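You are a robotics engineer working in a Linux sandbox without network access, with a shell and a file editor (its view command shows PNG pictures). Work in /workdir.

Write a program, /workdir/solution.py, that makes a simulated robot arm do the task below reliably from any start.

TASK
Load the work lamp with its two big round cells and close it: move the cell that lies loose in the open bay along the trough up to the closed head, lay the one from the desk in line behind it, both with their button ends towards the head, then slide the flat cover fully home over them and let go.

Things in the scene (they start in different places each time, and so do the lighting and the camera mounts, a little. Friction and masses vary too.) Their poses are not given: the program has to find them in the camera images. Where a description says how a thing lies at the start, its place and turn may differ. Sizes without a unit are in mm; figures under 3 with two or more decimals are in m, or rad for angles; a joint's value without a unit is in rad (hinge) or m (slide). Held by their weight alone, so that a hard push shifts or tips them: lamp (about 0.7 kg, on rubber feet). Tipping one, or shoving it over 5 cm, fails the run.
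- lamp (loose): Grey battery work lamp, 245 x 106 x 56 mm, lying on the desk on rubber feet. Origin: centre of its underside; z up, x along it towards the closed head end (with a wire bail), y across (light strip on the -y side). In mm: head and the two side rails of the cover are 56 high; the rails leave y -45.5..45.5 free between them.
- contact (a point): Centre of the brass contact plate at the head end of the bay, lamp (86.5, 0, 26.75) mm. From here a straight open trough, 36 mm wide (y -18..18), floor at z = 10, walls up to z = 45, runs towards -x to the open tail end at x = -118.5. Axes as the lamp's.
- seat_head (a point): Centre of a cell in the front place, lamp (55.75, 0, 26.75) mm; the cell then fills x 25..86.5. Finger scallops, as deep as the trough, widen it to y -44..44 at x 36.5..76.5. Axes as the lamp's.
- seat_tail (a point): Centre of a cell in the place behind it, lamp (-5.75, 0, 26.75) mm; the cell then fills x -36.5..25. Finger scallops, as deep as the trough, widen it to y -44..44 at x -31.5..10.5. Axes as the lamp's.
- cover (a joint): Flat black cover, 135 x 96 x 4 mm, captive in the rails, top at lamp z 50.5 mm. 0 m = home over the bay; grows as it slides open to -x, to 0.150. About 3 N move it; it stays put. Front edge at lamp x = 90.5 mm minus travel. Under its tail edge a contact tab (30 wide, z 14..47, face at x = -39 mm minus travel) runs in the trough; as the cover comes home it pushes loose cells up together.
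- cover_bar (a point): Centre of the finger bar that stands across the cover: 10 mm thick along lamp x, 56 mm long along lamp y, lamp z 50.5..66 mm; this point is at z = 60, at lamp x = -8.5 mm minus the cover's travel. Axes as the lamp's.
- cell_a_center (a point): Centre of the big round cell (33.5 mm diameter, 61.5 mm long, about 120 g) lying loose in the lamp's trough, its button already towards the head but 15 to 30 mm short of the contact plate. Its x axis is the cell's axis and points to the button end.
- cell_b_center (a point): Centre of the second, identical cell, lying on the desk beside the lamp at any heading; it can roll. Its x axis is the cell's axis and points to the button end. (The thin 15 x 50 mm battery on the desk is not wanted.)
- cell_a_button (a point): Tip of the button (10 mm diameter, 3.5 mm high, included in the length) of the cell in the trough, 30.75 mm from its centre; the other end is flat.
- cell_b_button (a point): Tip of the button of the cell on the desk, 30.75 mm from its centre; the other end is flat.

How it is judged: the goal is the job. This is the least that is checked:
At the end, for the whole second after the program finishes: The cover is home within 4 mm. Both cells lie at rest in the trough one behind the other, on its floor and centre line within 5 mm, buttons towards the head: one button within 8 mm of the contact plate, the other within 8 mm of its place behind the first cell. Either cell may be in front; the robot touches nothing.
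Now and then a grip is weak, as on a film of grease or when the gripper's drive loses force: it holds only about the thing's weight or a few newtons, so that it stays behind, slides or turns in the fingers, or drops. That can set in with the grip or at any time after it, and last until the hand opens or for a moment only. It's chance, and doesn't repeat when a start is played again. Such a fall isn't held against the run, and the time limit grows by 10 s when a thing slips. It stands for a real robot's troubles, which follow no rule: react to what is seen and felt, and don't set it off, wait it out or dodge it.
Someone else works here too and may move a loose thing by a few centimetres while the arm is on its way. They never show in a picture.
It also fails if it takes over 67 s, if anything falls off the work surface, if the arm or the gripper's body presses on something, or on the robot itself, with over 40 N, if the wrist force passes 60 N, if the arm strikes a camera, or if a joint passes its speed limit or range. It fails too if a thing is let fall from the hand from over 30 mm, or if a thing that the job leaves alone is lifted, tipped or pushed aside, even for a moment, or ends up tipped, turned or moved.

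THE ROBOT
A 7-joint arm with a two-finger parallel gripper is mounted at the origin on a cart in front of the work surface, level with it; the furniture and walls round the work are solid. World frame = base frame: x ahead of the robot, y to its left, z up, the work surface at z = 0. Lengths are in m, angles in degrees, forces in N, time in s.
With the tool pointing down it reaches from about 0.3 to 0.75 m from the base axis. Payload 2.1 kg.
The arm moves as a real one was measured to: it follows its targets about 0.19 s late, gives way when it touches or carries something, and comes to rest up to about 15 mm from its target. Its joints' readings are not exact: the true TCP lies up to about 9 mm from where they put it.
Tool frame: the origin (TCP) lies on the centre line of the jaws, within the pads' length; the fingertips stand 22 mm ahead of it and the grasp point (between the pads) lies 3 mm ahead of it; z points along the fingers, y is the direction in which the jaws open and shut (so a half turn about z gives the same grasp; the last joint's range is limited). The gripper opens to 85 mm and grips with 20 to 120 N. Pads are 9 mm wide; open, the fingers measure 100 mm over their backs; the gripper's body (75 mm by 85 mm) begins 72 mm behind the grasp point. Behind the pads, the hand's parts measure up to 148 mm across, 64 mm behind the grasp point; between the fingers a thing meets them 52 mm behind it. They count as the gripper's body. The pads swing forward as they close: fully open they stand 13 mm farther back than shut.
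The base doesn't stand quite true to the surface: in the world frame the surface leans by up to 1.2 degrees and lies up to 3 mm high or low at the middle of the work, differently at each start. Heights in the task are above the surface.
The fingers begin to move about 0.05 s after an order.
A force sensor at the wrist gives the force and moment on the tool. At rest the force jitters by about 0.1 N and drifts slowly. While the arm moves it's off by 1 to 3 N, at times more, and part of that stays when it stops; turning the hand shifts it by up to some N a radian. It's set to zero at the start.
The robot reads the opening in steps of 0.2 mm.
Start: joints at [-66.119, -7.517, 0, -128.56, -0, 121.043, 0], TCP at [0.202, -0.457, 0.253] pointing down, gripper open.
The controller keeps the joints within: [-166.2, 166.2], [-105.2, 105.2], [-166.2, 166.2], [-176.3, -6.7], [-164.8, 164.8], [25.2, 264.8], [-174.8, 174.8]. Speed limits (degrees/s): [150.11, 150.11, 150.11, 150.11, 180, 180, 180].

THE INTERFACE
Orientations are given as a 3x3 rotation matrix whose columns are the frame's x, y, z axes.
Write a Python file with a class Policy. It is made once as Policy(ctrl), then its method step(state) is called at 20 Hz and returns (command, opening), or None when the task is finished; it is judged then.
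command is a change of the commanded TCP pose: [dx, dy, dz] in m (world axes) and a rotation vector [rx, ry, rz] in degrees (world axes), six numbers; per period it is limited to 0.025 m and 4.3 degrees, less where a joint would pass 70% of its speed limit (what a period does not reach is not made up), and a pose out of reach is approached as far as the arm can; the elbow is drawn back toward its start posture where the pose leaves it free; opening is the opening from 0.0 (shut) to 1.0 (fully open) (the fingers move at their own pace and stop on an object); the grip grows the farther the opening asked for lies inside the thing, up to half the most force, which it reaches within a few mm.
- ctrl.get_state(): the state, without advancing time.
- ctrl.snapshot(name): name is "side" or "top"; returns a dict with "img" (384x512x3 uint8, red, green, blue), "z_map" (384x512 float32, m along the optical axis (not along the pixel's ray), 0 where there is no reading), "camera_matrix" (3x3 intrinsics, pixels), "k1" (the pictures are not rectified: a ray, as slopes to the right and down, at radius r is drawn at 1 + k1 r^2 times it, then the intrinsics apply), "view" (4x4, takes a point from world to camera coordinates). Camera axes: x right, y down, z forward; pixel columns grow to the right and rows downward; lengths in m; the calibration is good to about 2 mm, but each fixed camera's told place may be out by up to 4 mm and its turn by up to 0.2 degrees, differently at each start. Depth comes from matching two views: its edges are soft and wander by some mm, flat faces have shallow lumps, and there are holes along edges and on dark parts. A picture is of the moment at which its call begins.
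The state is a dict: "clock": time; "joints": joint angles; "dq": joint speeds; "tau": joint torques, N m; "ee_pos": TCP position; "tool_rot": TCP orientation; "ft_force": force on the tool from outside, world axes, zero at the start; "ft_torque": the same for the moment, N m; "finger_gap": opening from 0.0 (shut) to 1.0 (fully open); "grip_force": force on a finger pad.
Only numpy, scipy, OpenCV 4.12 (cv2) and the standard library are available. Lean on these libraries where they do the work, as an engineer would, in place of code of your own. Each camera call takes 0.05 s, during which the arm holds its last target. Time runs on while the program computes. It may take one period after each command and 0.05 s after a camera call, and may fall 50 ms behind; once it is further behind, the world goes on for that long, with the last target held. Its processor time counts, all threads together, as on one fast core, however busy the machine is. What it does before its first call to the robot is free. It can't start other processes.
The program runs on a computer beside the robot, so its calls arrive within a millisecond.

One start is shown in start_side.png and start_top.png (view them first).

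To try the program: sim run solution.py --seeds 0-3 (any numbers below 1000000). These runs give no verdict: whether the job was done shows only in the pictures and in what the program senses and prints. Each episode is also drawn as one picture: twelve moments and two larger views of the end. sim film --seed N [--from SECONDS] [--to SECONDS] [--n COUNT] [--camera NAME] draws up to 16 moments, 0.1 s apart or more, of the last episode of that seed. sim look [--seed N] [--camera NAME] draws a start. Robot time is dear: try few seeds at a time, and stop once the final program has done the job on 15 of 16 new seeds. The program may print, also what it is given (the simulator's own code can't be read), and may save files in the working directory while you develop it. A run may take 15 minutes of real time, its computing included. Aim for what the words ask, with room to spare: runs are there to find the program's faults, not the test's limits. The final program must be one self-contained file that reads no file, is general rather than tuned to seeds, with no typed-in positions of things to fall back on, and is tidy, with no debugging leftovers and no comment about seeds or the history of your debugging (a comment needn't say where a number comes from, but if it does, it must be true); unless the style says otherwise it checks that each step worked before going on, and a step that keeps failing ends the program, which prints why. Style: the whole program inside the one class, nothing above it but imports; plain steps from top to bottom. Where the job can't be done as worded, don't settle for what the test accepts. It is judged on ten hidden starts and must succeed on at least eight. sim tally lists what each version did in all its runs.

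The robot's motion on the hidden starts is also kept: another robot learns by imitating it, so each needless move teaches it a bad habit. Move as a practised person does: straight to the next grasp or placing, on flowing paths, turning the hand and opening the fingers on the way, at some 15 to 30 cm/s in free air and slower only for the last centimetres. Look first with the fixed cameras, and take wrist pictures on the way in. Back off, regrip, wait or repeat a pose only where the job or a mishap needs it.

View /workdir/start_side.png

View /workdir/start_top.png

```bash
cd /workdir; ls -la; sim --help; sim run --help; sim look --help; nproc; python3 -V; python3 -c "import matplotlib"
```

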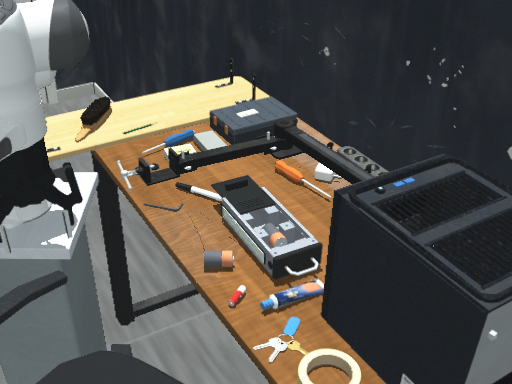

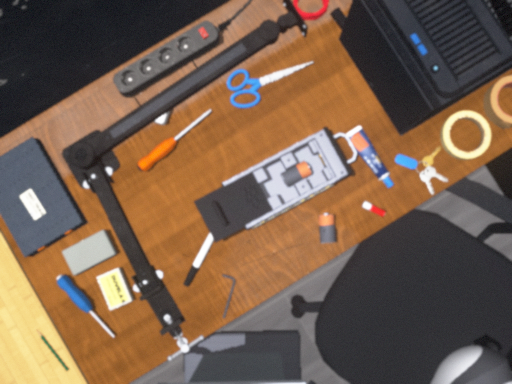

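```text
total 616
drwxr-xr-x  3 agent agent   4096 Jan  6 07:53 .
drwxr-xr-x 23 root  root    4096 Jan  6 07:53 ..
drwxr-xr-x  2 agent agent   4096 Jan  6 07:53 pics
-rw-r--r--  1 agent agent 285777 Jan  1  1970 start_side.png
-rw-r--r--  1 agent agent 327979 Jan  1  1970 start_top.png
usage: sim [-h] {run,look,film,tally} ...

positional arguments:
  {run,look,film,tally}

options:
  -h, --help            show this help message and exit
usage: sim run [-h] [--seeds SEEDS] [--film] program

positional arguments:
  program

options:
  -h, --help     show this help message and exit
  --seeds SEEDS
  --film
usage: sim look [-h] [--seed SEED] [--camera CAMERA]

options:
  -h, --help       show this help message and exit
  --seed SEED
  --camera CAMERA
4
Python 3.13.15
Traceback (most recent call last):
  File "<string>", line 1, in <module>
    import matplotlib
ModuleNotFoundError: No module named 'matplotlib'
```

```bash
cd /workdir; mkdir -p data; cat > grab.py <<'E'
import numpy as np, pickle, time, os
class Policy:
    def __init__(s, ctrl):
        s.c=ctrl
        d={'state':ctrl.get_state()}
        for n in ('top','side'):
            d[n]=ctrl.snapshot(n); d[n+'2']=ctrl.snapshot(n)
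        k=len(os.listdir('/workdir/data'))
        pickle.dump(d,open(f'/workdir/data/g{k}.pkl','wb'))
        if k==0:
            print(d['state'])
        print(k, d['top']['view'].round(3), d['top']['camera_matrix'], d['top']['k1'], d['side']['view'].round(3), d['side']['camera_matrix'], d['side']['k1'])
    def step(s, st): return None
E
time sim run grab.py --seeds 0-1; ls data pics; sim tally
```

```text
seed 0: ran (1.5 s)
  peaks (forces smoothed over 0.04 s; joint_speed as a share of its limit): {'wrist_N': 0.05, 'joint_speed': 0.0}
  printed:
    {'clock': 0.0, 'joints': array([-6.60928255e+01, -7.54189233e+00,  1.40662637e-04, -1.28527575e+02,
           -8.10211950e-06,  1.21034074e+02,  1.43284203e-04]), 'dq': array([-0.15418064, -0.03903674, -0.14354745,  0.0254625 ,  0.06964369,
            0.24696635,  0.03807018]), 'tau': array([ -0.18528809, -25.91776953,  -0.31083312,  23.11645221,
             0.68993032,   2.39595507,  -0.05831937]), 'ee_pos': array([ 0.20271786, -0.45730137,  0.25377752]), 'tool_rot': array([[ 4.05255927e-01, -9.14203214e-01,  3.41869584e-04],
           [-9.14202888e-01, -4.05256071e-01, -7.72300865e-04],
           [ 8.44584657e-04,  4.41341741e-07, -9.99999643e-01]]), 'ft_force': array([0., 0., 0.]), 'ft_torque': array([-0.00153683, -0.00099408, -0.00231163]), 'grip_force': 0.0, 'finger_gap': 1.0007259953161591}
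    0 [[ 0.004 -1.    -0.009 -0.053]
     [-0.998 -0.003 -0.066  0.562]
     [ 0.065  0.01  -0.998  1.348]
     [ 0.     0.     0.     1.   ]] [[655.02730887   0.         262.28889317]
     [  0.         655.02730887 185.96316425]
     [  0.           0.           1.        ]] -0.07989137568979811 [[ 0.998 -0.061 -0.02  -0.543]
     [-0.049 -0.531 -0.846  0.046]
     [ 0.042  0.845 -0.533  1.388]
     [ 0.     0.     0.     1.   ]] [[616.50268756   0.         257.40149496]
     [  0.         616.50268756 200.45051303]
     [  0.           0.           1.        ]] -0.11933455858414813
seed 1: ran (1.5 s)
  peaks (forces smoothed over 0.04 s; joint_speed as a share of its limit): {'wrist_N': 0.04, 'joint_speed': 0.0}
  printed:
    1 [[-0.019 -1.     0.009 -0.061]
     [-1.     0.019 -0.025  0.532]
     [ 0.025 -0.009 -1.     1.363]
     [ 0.     0.     0.     1.   ]] [[655.02730887   0.         262.28889317]
     [  0.         655.02730887 185.96316425]
     [  0.           0.           1.        ]] -0.07989137568979811 [[ 0.999 -0.041 -0.026 -0.544]
     [-0.044 -0.568 -0.822  0.019]
     [ 0.019  0.822 -0.57   1.406]
     [ 0.     0.     0.     1.   ]] [[616.50268756   0.         257.40149496]
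     [  0.         616.50268756 200.45051303]
     [  0.           0.           1.        ]] -0.11933455858414813
2 run
data:
g0.pkl
g1.pkl

pics:
version 1, grab.py: 2 runs, on seeds 0-1; peak wrist force 0 N, highest fall 0 mm, largest shift of a thing to be left alone 0 mm
The program as it stands hasn't run.

real	0m7.961s
user	0m0.030s
sys	0m0.000s
```

```bash
cd /workdir; sed -i 's/^        print(k.*//' grab.py; sim run grab.py --seeds 2-11 >/dev/null; ls data pics; cat > v.py <<'E'
import pickle,cv2,numpy as np
ims=[];ims2=[]
for k in range(12):
    d=pickle.load(open(f'data/g{k}.pkl','rb'))
    ims.append(d['top']['img'][...,::-1]); ims2.append(d['side']['img'][...,::-1])
for n,I in(('t',ims),('s',ims2)):
    cv2.imwrite(f'/tmp/{n}.png',np.vstack([np.hstack(I[i*3:i*3+3]) for i in range(4)]))
E
python3 v.py
```

View /tmp/t.png

View /tmp/s.png

```text
data:
g0.pkl
g1.pkl
g10.pkl
g11.pkl
g2.pkl
g3.pkl
g4.pkl
g5.pkl
g6.pkl
g7.pkl
g8.pkl
g9.pkl

pics:
```

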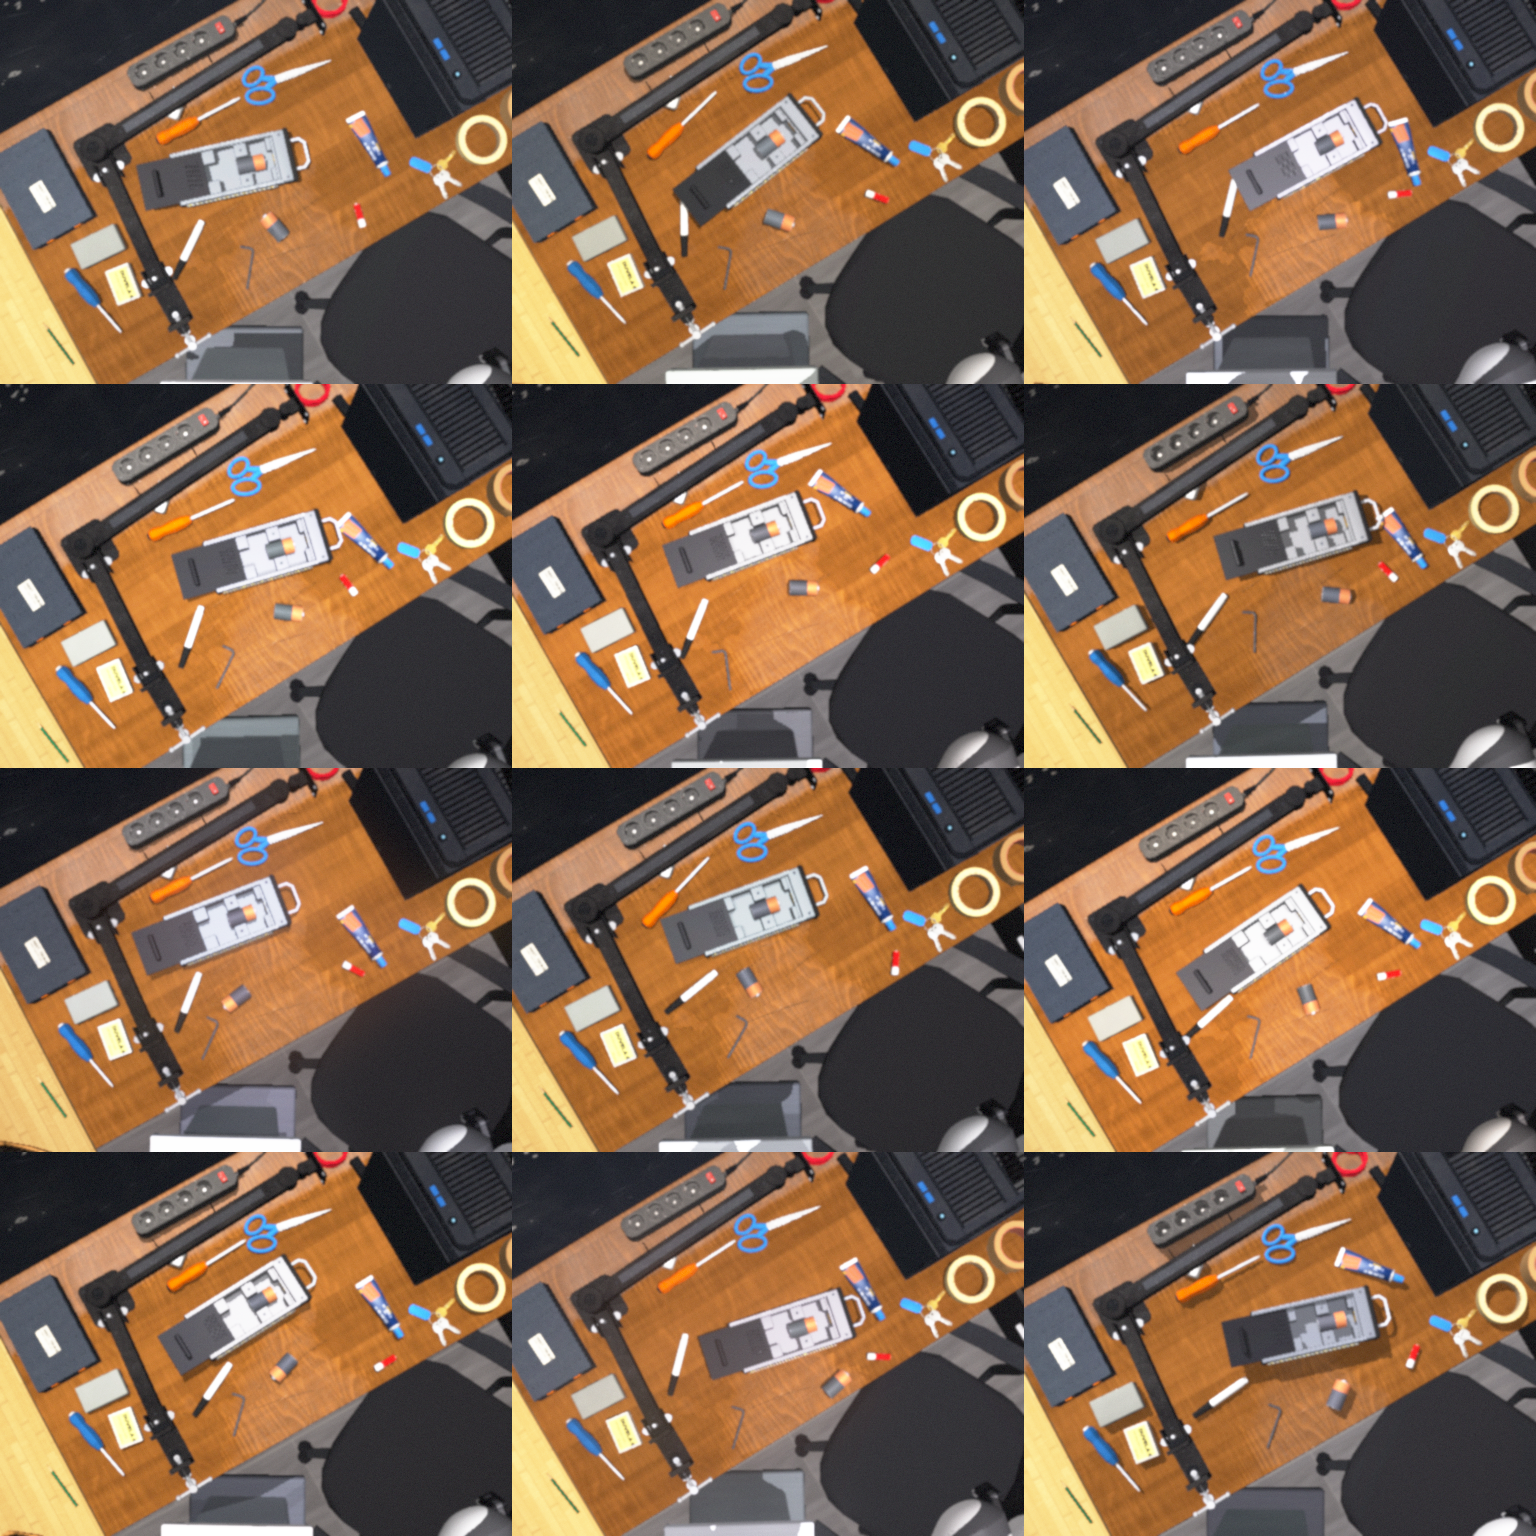

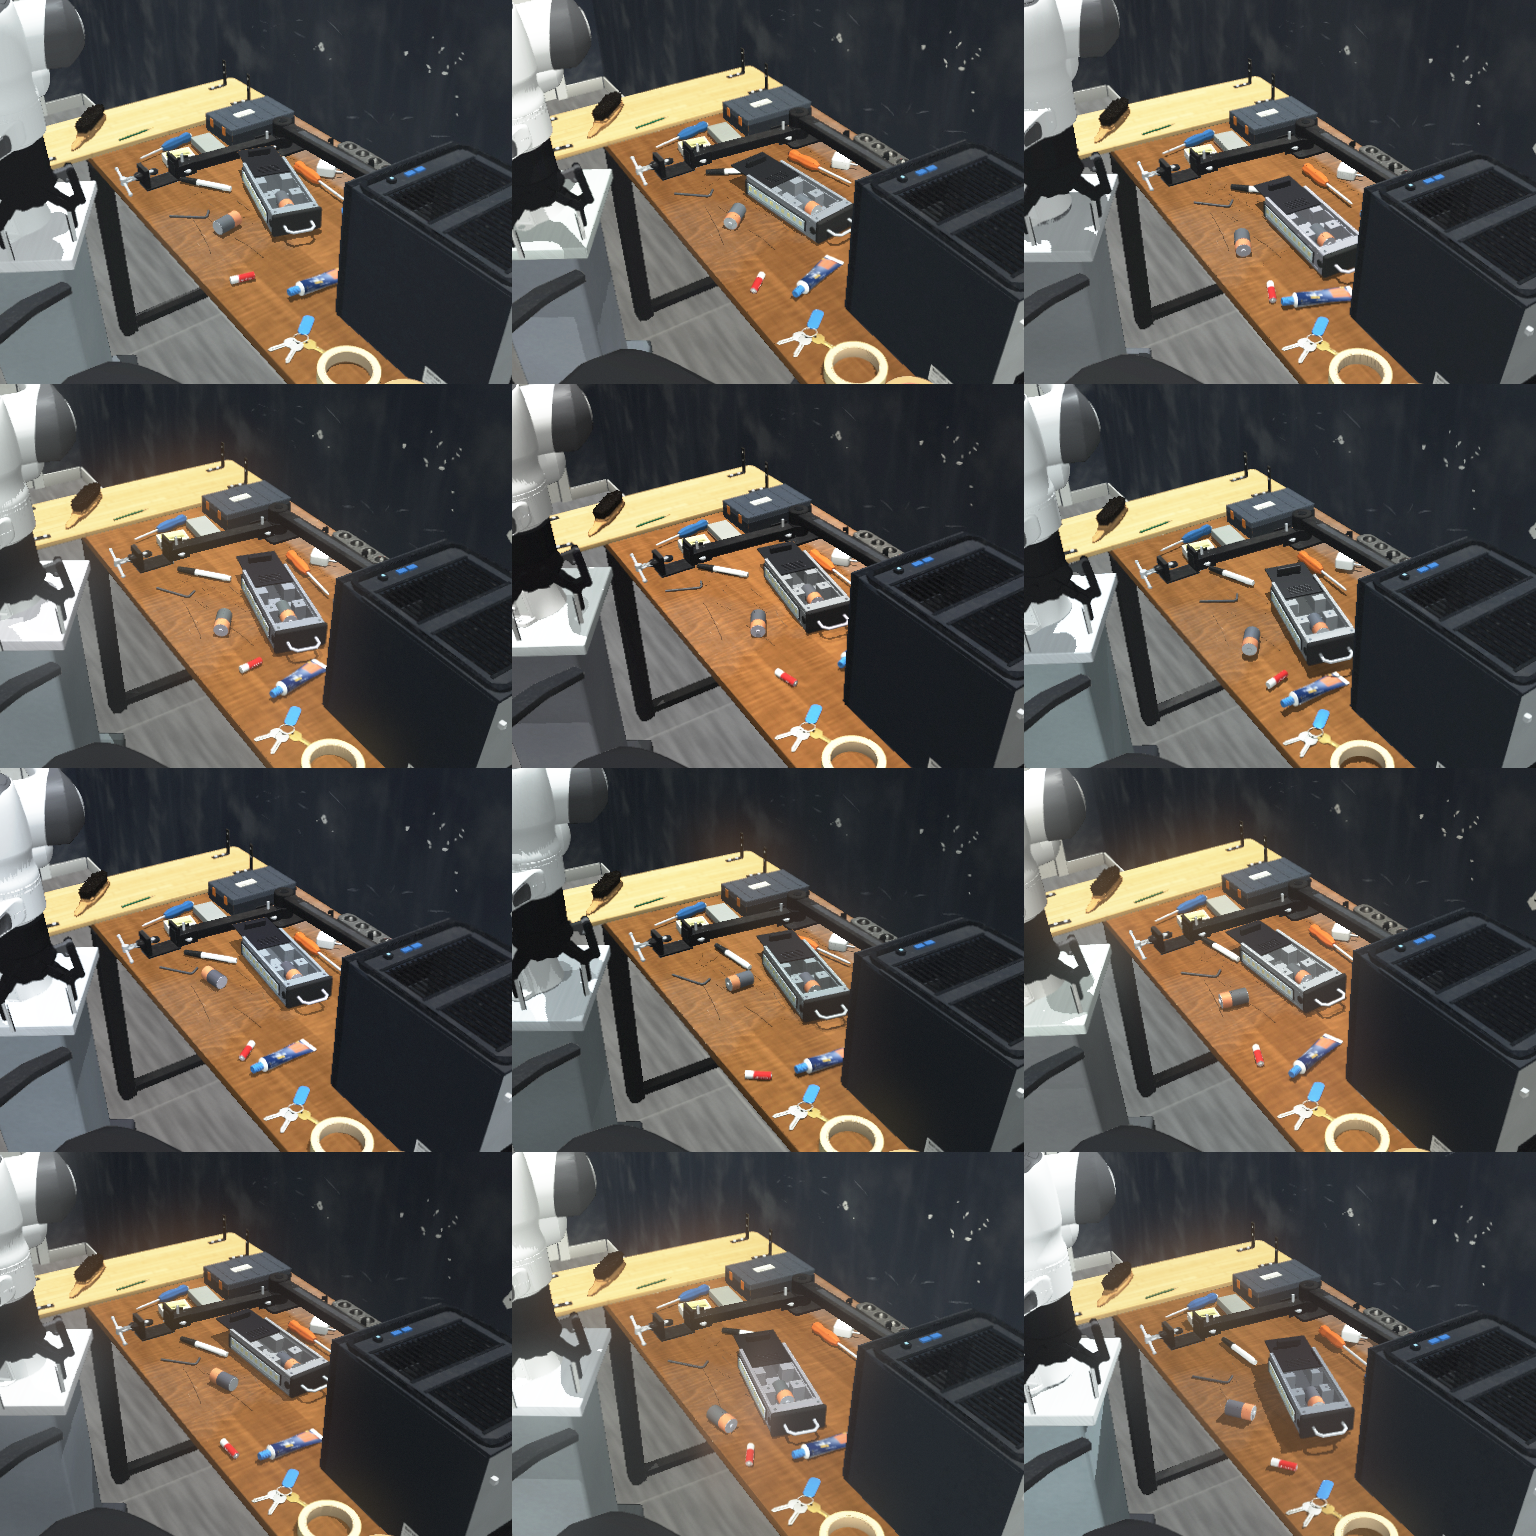

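```bash
cd /workdir; cat > util.py <<'E'
import pickle,cv2,numpy as np
def load(k): return pickle.load(open(f'/workdir/data/g{k}.pkl','rb'))
def cloud(s):
    K=s['camera_matrix'];v,u=np.mgrid[:384,:512]
    d=np.dstack([(u-K[0,2])/K[0,0],(v-K[1,2])/K[1,1]]);r=d.copy()
    for _ in range(6): r=d/(1+s['k1']*(r**2).sum(2,keepdims=True))
    z=s['z_map'];P=np.dstack([r*z[...,None],z]);V=s['view']
    W=(P-V[:3,3])@V[:3,:3];W[z==0]=np.nan
    return W
def proj(s,P):
    V=s['view'];K=s['camera_matrix'];c=P@V[:3,:3].T+V[:3,3];r=c[...,:2]/c[...,2:]
    r=r*(1+s['k1']*(r**2).sum(-1,keepdims=True));return r*K[0,0]+K[:2,2]
def col(z,a,b):
    c=cv2.applyColorMap((np.clip((np.nan_to_num(z)-a)/(b-a),0,1)*255).astype('u1'),cv2.COLORMAP_TURBO);c[np.isnan(z)]=0;return c
E
cat > v.py <<'E'
from util import *
R=[]
for k in (0,8):
    d=load(k)
    for n,sl in (('top',np.s_[80:272,120:376]),('side',np.s_[120:312,140:396])):
        s=d[n];W=cloud(s)
        R.append(np.hstack([cv2.resize(a[sl],None,fx=3,fy=3,interpolation=cv2.INTER_NEAREST) for a in (s['img'][...,::-1],col(W[...,2],-.015,.075))]))
cv2.imwrite('/tmp/a.png',np.vstack(R[:2]));cv2.imwrite('/tmp/b.png',np.vstack(R[2:]))
d=load(0);W=cloud(d['top'])
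for uv in [(240,165),(275,227),(400,100),(420,110),(370,30),(480,50),(100,150),(200,80),(130,220)]: print(uv,W[uv[1],uv[0]])
print(np.nanstd(W[200:230,290:340,2]), np.nanstd((W-cloud(d['top2']))[200:230,290:340,2]))
E
python3 v.py
```

View /tmp/a.png

View /tmp/b.png

```text
(240, 165) [ 0.60326434 -0.00557286  0.04198364]
(275, 227) [ 0.47647235 -0.07794331  0.02981658]
(400, 100) [ 0.73446735 -0.33081012  0.06887203]
(420, 110) [ 0.70132806 -0.35505295  0.13861931]
(370, 30) [ 0.85670415 -0.25963563  0.14313731]
(480, 50) [nan nan nan]
(100, 150) [0.62844869 0.27350376 0.08612703]
(200, 80) [0.77186258 0.07481057 0.07972852]
(130, 220) [0.4893414  0.22046483 0.03866298]
0.0030435734059377655 0.00435489379519042
```

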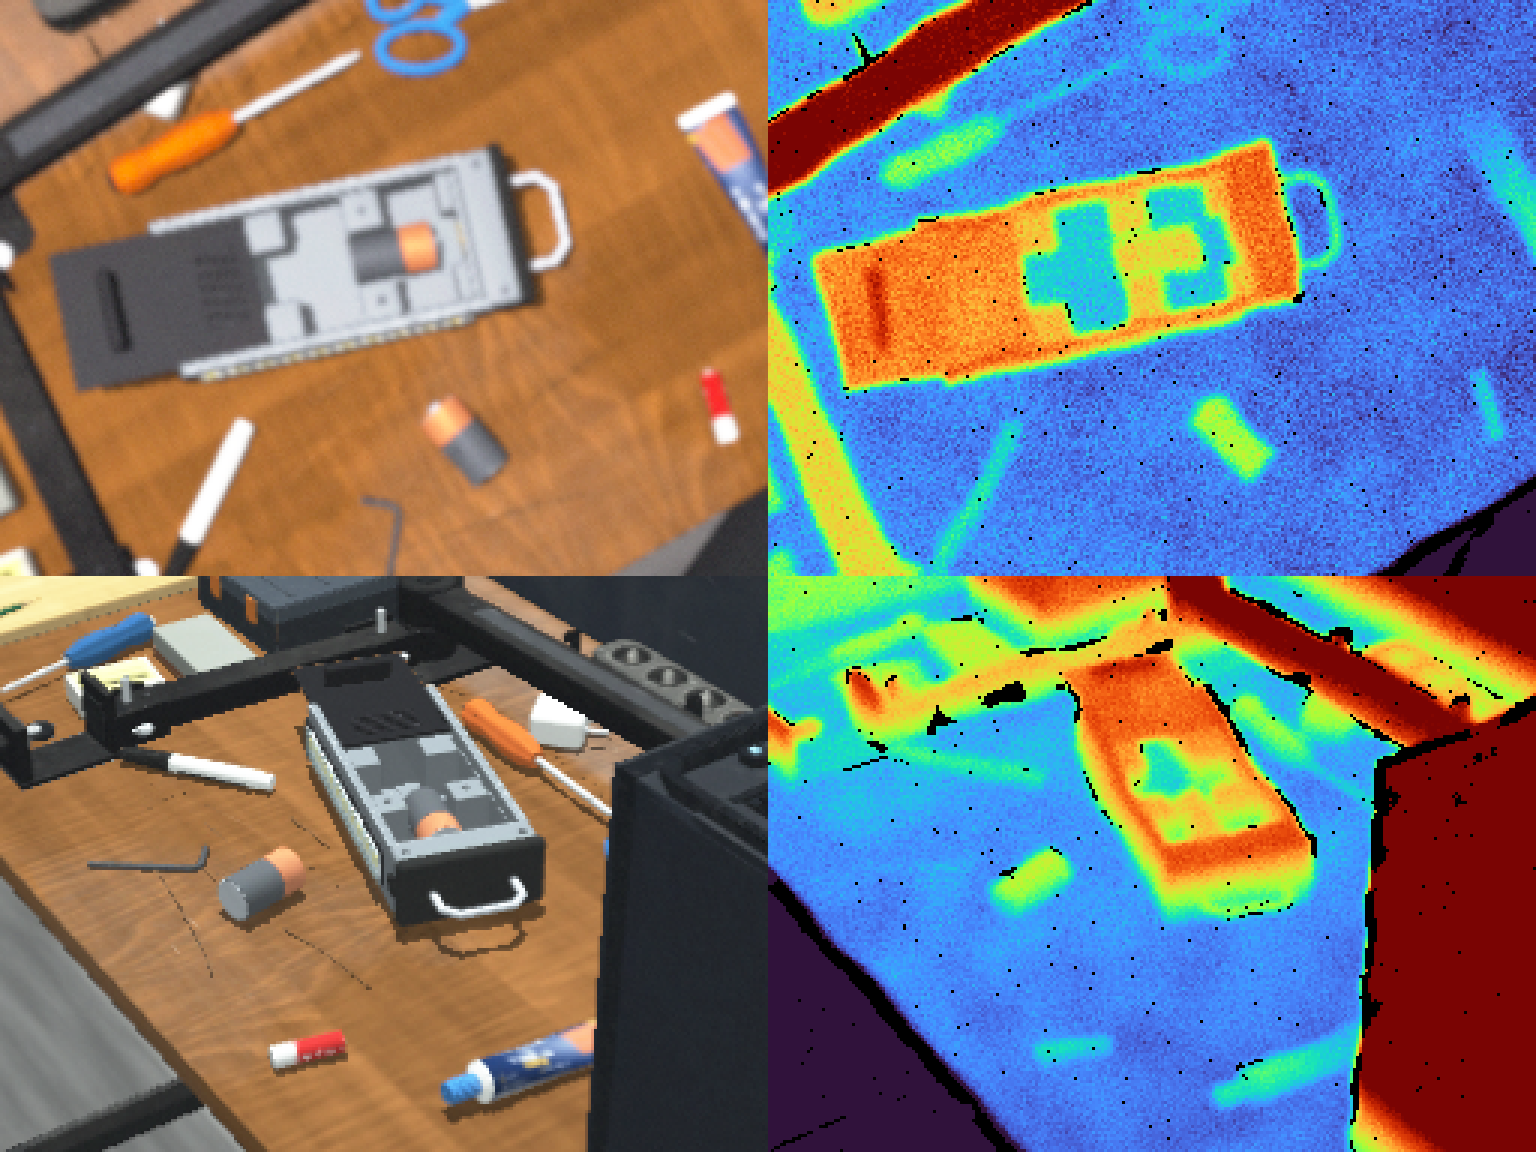

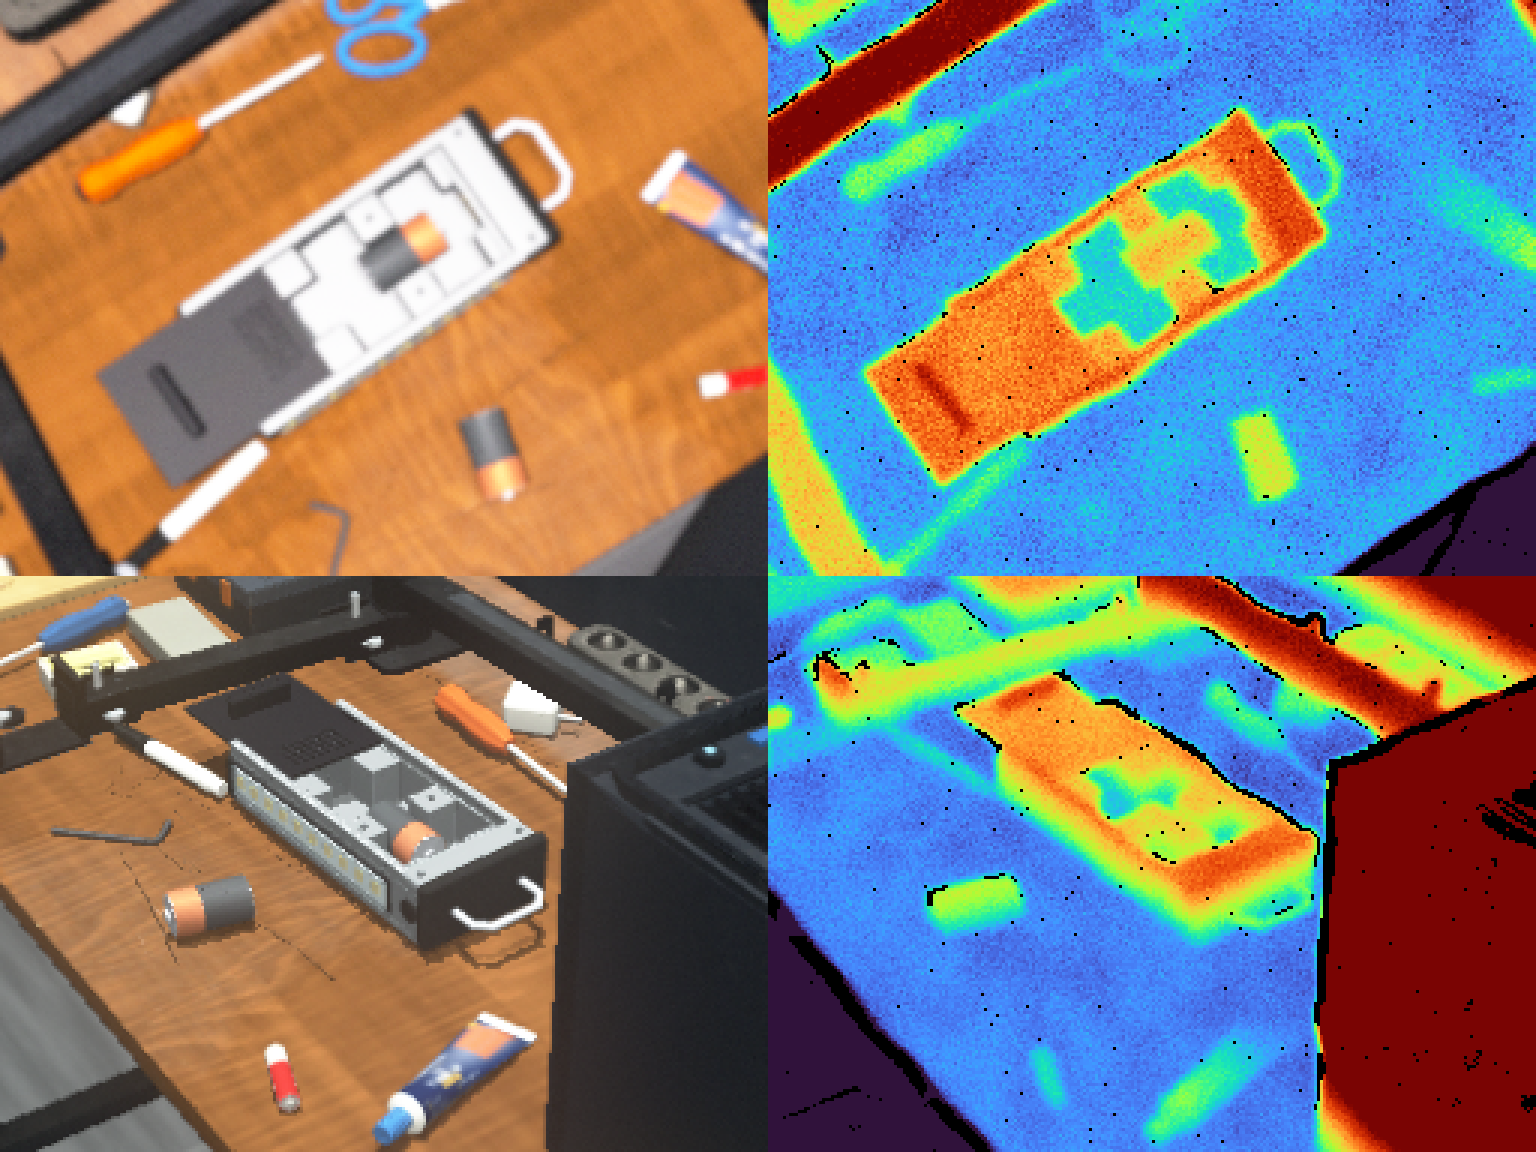

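```bash
cd /workdir; cat > per.py <<'E'
from util import *
from scipy.optimize import least_squares
from scipy.ndimage import map_coordinates
import time
def desk(W):
    P=W[::4,::4].reshape(-1,3);P=P[np.isfinite(P[:,2])]
    P=P[(abs(P[:,2])<.02)&(np.hypot(P[:,0]-.55,P[:,1])<.3)]
    A=np.c_[P[:,:2],np.ones(len(P))];c=np.array([0,0,np.median(P[:,2])])
    for tol in (.012,.008,.006,.005,.005):
        m=abs(A@c-P[:,2])<tol;c=np.linalg.lstsq(A[m],P[m,2],rcond=None)[0]
    return c
def box(p,x0,x1,hy,z0,z1):
    qx=abs(p[:,0]-(x0+x1)/2)-(x1-x0)/2;qy=abs(p[:,1])-hy;qz=abs(p[:,2]-(z0+z1)/2)-(z1-z0)/2
    return np.sqrt(np.maximum(qx,0)**2+np.maximum(qy,0)**2+np.maximum(qz,0)**2)+np.minimum(np.maximum(np.maximum(qx,qy),qz),0)
def hmodel(travel,ca):
    x,y=np.meshgrid(np.arange(-230,161.),np.arange(-90,91.));ay=abs(y);H=np.zeros_like(x)
    b=(abs(x)<=122.5)&(ay<=53);H[b]=45;H[b&((ay>45.5)|(x>90.5))]=56
    H[b&(x<86.5)&(ay<18)]=10;H[(ay<44)&((abs(x-56.5)<20)|(abs(x+10.5)<21))]=10
    m=(abs(x-ca+1.75)<29)&(ay<16.75);H[m]=26.75+np.sqrt(16.75**2-ay[m]**2)
    H[(abs(x-23+travel)<67.5)&(ay<48)&(H<50)]=50.5;H[(abs(x+8.5+travel)<5)&(ay<28)]=66
    return H
def loc(P,q):
    c,s=np.cos(q[2]),np.sin(q[2]);d=P[:,:2]-q[:2]
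    return np.c_[d[:,0]*c+d[:,1]*s,-d[:,0]*s+d[:,1]*c,P[:,2]]
def wor(p,q):
    c,s=np.cos(q[2]),np.sin(q[2]);return np.c_[q[0]+p[:,0]*c-p[:,1]*s,q[1]+p[:,0]*s+p[:,1]*c,p[:,2]]
def pts(s):
    W=cloud(s);c=desk(W);P=W.reshape(-1,3).copy();P[:,2]-=P[:,:2]@c[:2]+c[2];ok=np.isfinite(P[:,2])
    return P[ok]*1000,s['img'].reshape(-1,3)[ok],c
def find(P):
    G=5.;ij=np.round((P[:,:2]-[200,-450])/G).astype(int);m=(ij>=0).all(1)&(ij<[150,180]).all(1)
    f=ij[m,0]*180+ij[m,1];H=(np.bincount(f,np.clip(P[m,2],0,90),150*180)/np.maximum(np.bincount(f,None,150*180),1)).reshape(150,180).astype('f4')
    T=cv2.GaussianBlur(hmodel(145,33),(0,0),2.5);best=None
    g=np.mgrid[-42:43,-42:43].reshape(2,-1).T*G
    for a in np.radians(np.arange(-180,180,5)):
        l=loc(np.c_[g,g[:,0]*0],np.array([0,0,a]));t=map_coordinates(T,[l[:,1]+90,l[:,0]+230],order=1).reshape(85,85).astype('f4')
        mk=((abs(l[:,1])<70)&(l[:,0]>-205)&(l[:,0]<140)).reshape(85,85).astype('f4')
        r=cv2.matchTemplate(H,t,cv2.TM_SQDIFF,mask=mk)/mk.sum();i=np.unravel_index(r.argmin(),r.shape)
        if best is None or r[i]<best[0]: best=(r[i],np.array([200+(i[0]+42)*G,-450+(i[1]+42)*G,a]))
    return best
def fit(P,q,tr=145,ca=33):
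    T=cv2.GaussianBlur(hmodel(tr,ca),(0,0),2.)
    l=loc(P,q);m=(abs(l[:,1])<68)&(l[:,0]>-205)&(l[:,0]<130)&(P[:,2]<80);Q=P[m]
    def r(x):
        l=loc(Q,x);return map_coordinates(T,[l[:,1]+90,l[:,0]+230],order=1,mode='nearest')-l[:,2]
    s=least_squares(r,q,loss='soft_l1',f_scale=5,x_scale=[1,1,.01],diff_step=None,xtol=1e-5,ftol=1e-4)
    return s.x,np.mean(abs(s.fun))
def ortho(s,q,c,z,sc=3):
    x,y=np.meshgrid(np.arange(-210,150,1/sc),np.arange(70,-70,-1/sc));w=wor(np.c_[x.ravel(),y.ravel(),x.ravel()*0+z],q)/1000
    w[:,2]+=w[:,:2]@c[:2]+c[2];uv=proj(s,w).reshape(*x.shape,2).astype('f4')
    return cv2.remap(s['img'][...,::-1].copy(),uv[...,0],uv[...,1],cv2.INTER_CUBIC)
if __name__=='__main__':
    R=[]
    for k in range(12):
        d=load(k);P,C,c=pts(d['top']);t=time.time();e,q=find(P);t1=time.time();q1,e1=fit(P,q);t2=time.time()
        best=min(((fit(P,q1,tr,33)[1],tr) for tr in range(134,154,2)));ca=min(((fit(P,q1,best[1],ca)[1],ca) for ca in range(22,46,2)))[1]
        q1,e1=fit(P,q1,best[1],ca)
        q2,_=fit(pts(d['top2'])[0],q1,best[1],ca);Ps,_,cs=pts(d['side']);q3,e3=fit(Ps,q1,best[1],ca)
        f=lambda q:(q*[1,1,57.3]).round(1)
        print(k,round(e),f(q1),round(e1,2),best[1],ca,f(q2-q1),f(q3-q1),round(e3,2),(c*1000).round(1),(cs*1000).round(1),round(t1-t,2),round(t2-t1,3))
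        row=[]
        for s,qq,cc in((d['top'],q1,c),(d['side'],q3,cs)):
            o=ortho(s,qq,cc,52,2)
            for x0,x1,hy in((-122.5,122.5,53),(-31.5,10.5,44),(36.5,76.5,44),(-44.5-best[1],90.5-best[1],48),(ca-30.75,ca+30.75,16.75)):
                cv2.rectangle(o,(int((x0+210)*2),int((70-hy)*2)),(int((x1+210)*2),int((70+hy)*2)),(0,255,0),1)
            row.append(o)
        R.append(np.hstack(row))
    cv2.imwrite('/tmp/a.png',np.vstack(R[:6]))
E
python3 per.py
```

View /tmp/a.png

```text
0 131 [598.9   9.4 -77. ] 5.62 150 36 [ 0.3 -0.3 -0.2] [-3.9 -3.1 -0.4] 90.05 [ 2.1 12.9 -1.4] [ 0.6 17.9  3.1] 0.16 0.032
1 99 [601.  -39.9 -53.4] 4.98 140 30 [1.  0.7 0.2] [  6.6 -12.1   0.6] 110.44 [-17.9   3.5   7.1] [-14.    3.9   9.9] 0.16 0.024
2 90 [ 618.  -128.1  -63.2] 5.17 140 30 [ 0.1  0.6 -0.2] [ 2.7 -4.6  1.5] 12.31 [ 17.7   2.2 -13. ] [ 18.1   1.8 -13.1] 0.15 0.019
3 98 [606.8 -83.7 -75.9] 4.79 146 30 [-0.3  0.4 -0.1] [ 1.7 -4.7  0.6] 13.44 [-13.3  -2.3   9.5] [-16.5   1.3  11.7] 0.16 0.019
4 52 [624.3 -22.1 -70.5] 4.96 140 30 [ 0.1 -0.8 -0.1] [-0.9 -4.1 -0. ] 25.08 [ 1.  19.  -0.6] [ 1.3 21.7  2.5] 0.16 0.021
5 81 [ 621.4 -109.7  -75.2] 5.24 146 36 [-0.3 -0.1  0.2] [-2.4 -0.6  0.4] 11.7 [ 3.3 16.2  1.5] [ 8.3 23.3 -2. ] 0.16 0.018
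6 111 [609.9   2.7 -68.3] 4.88 152 32 [ 0.1 -0.5  0.4] [4.2 2.2 0.3] 81.25 [-14.1   6.4   9.1] [-9.   9.1  7.5] 0.16 0.016
7 86 [624.1 -46.  -71.4] 5.02 138 28 [0.1 0.2 0.1] [-1.7 -2.7  0.7] 21.45 [14.4 19.8 -4.6] [10.  22.4 -1.9] 0.15 0.022
8 115 [586.8 -33.7 -57.8] 4.92 150 30 [0.  0.7 0.3] [ 2.8 -6.5  1.5] 89.98 [-6.4 -1.   6.3] [-7.7 -0.2  3.6] 0.16 0.023
9 124 [615.5 -16.2 -57.6] 5.53 150 40 [ 0.3 -0.1 -0.1] [-9.3 -0.6  0.4] 58.18 [-13.3  -7.1   6.8] [-12.3   2.1   5.5] 0.18 0.018
10 81 [ 559.3 -121.2  -73.7] 4.69 144 26 [-0.2 -0.5 -0.2] [-3.3 -3.3  0.3] 10.94 [-12.   10.9   5.9] [-18.1  12.6  17.3] 0.19 0.026
11 100 [ 592.2 -118.4  -77. ] 5.37 142 38 [-0.2 -0.1 -0. ] [ 6.2 -0.6  1.2] 12.47 [ 5.8 -7.5 -6.3] [ 5.8 -3.3 -4.7] 0.17 0.023
```

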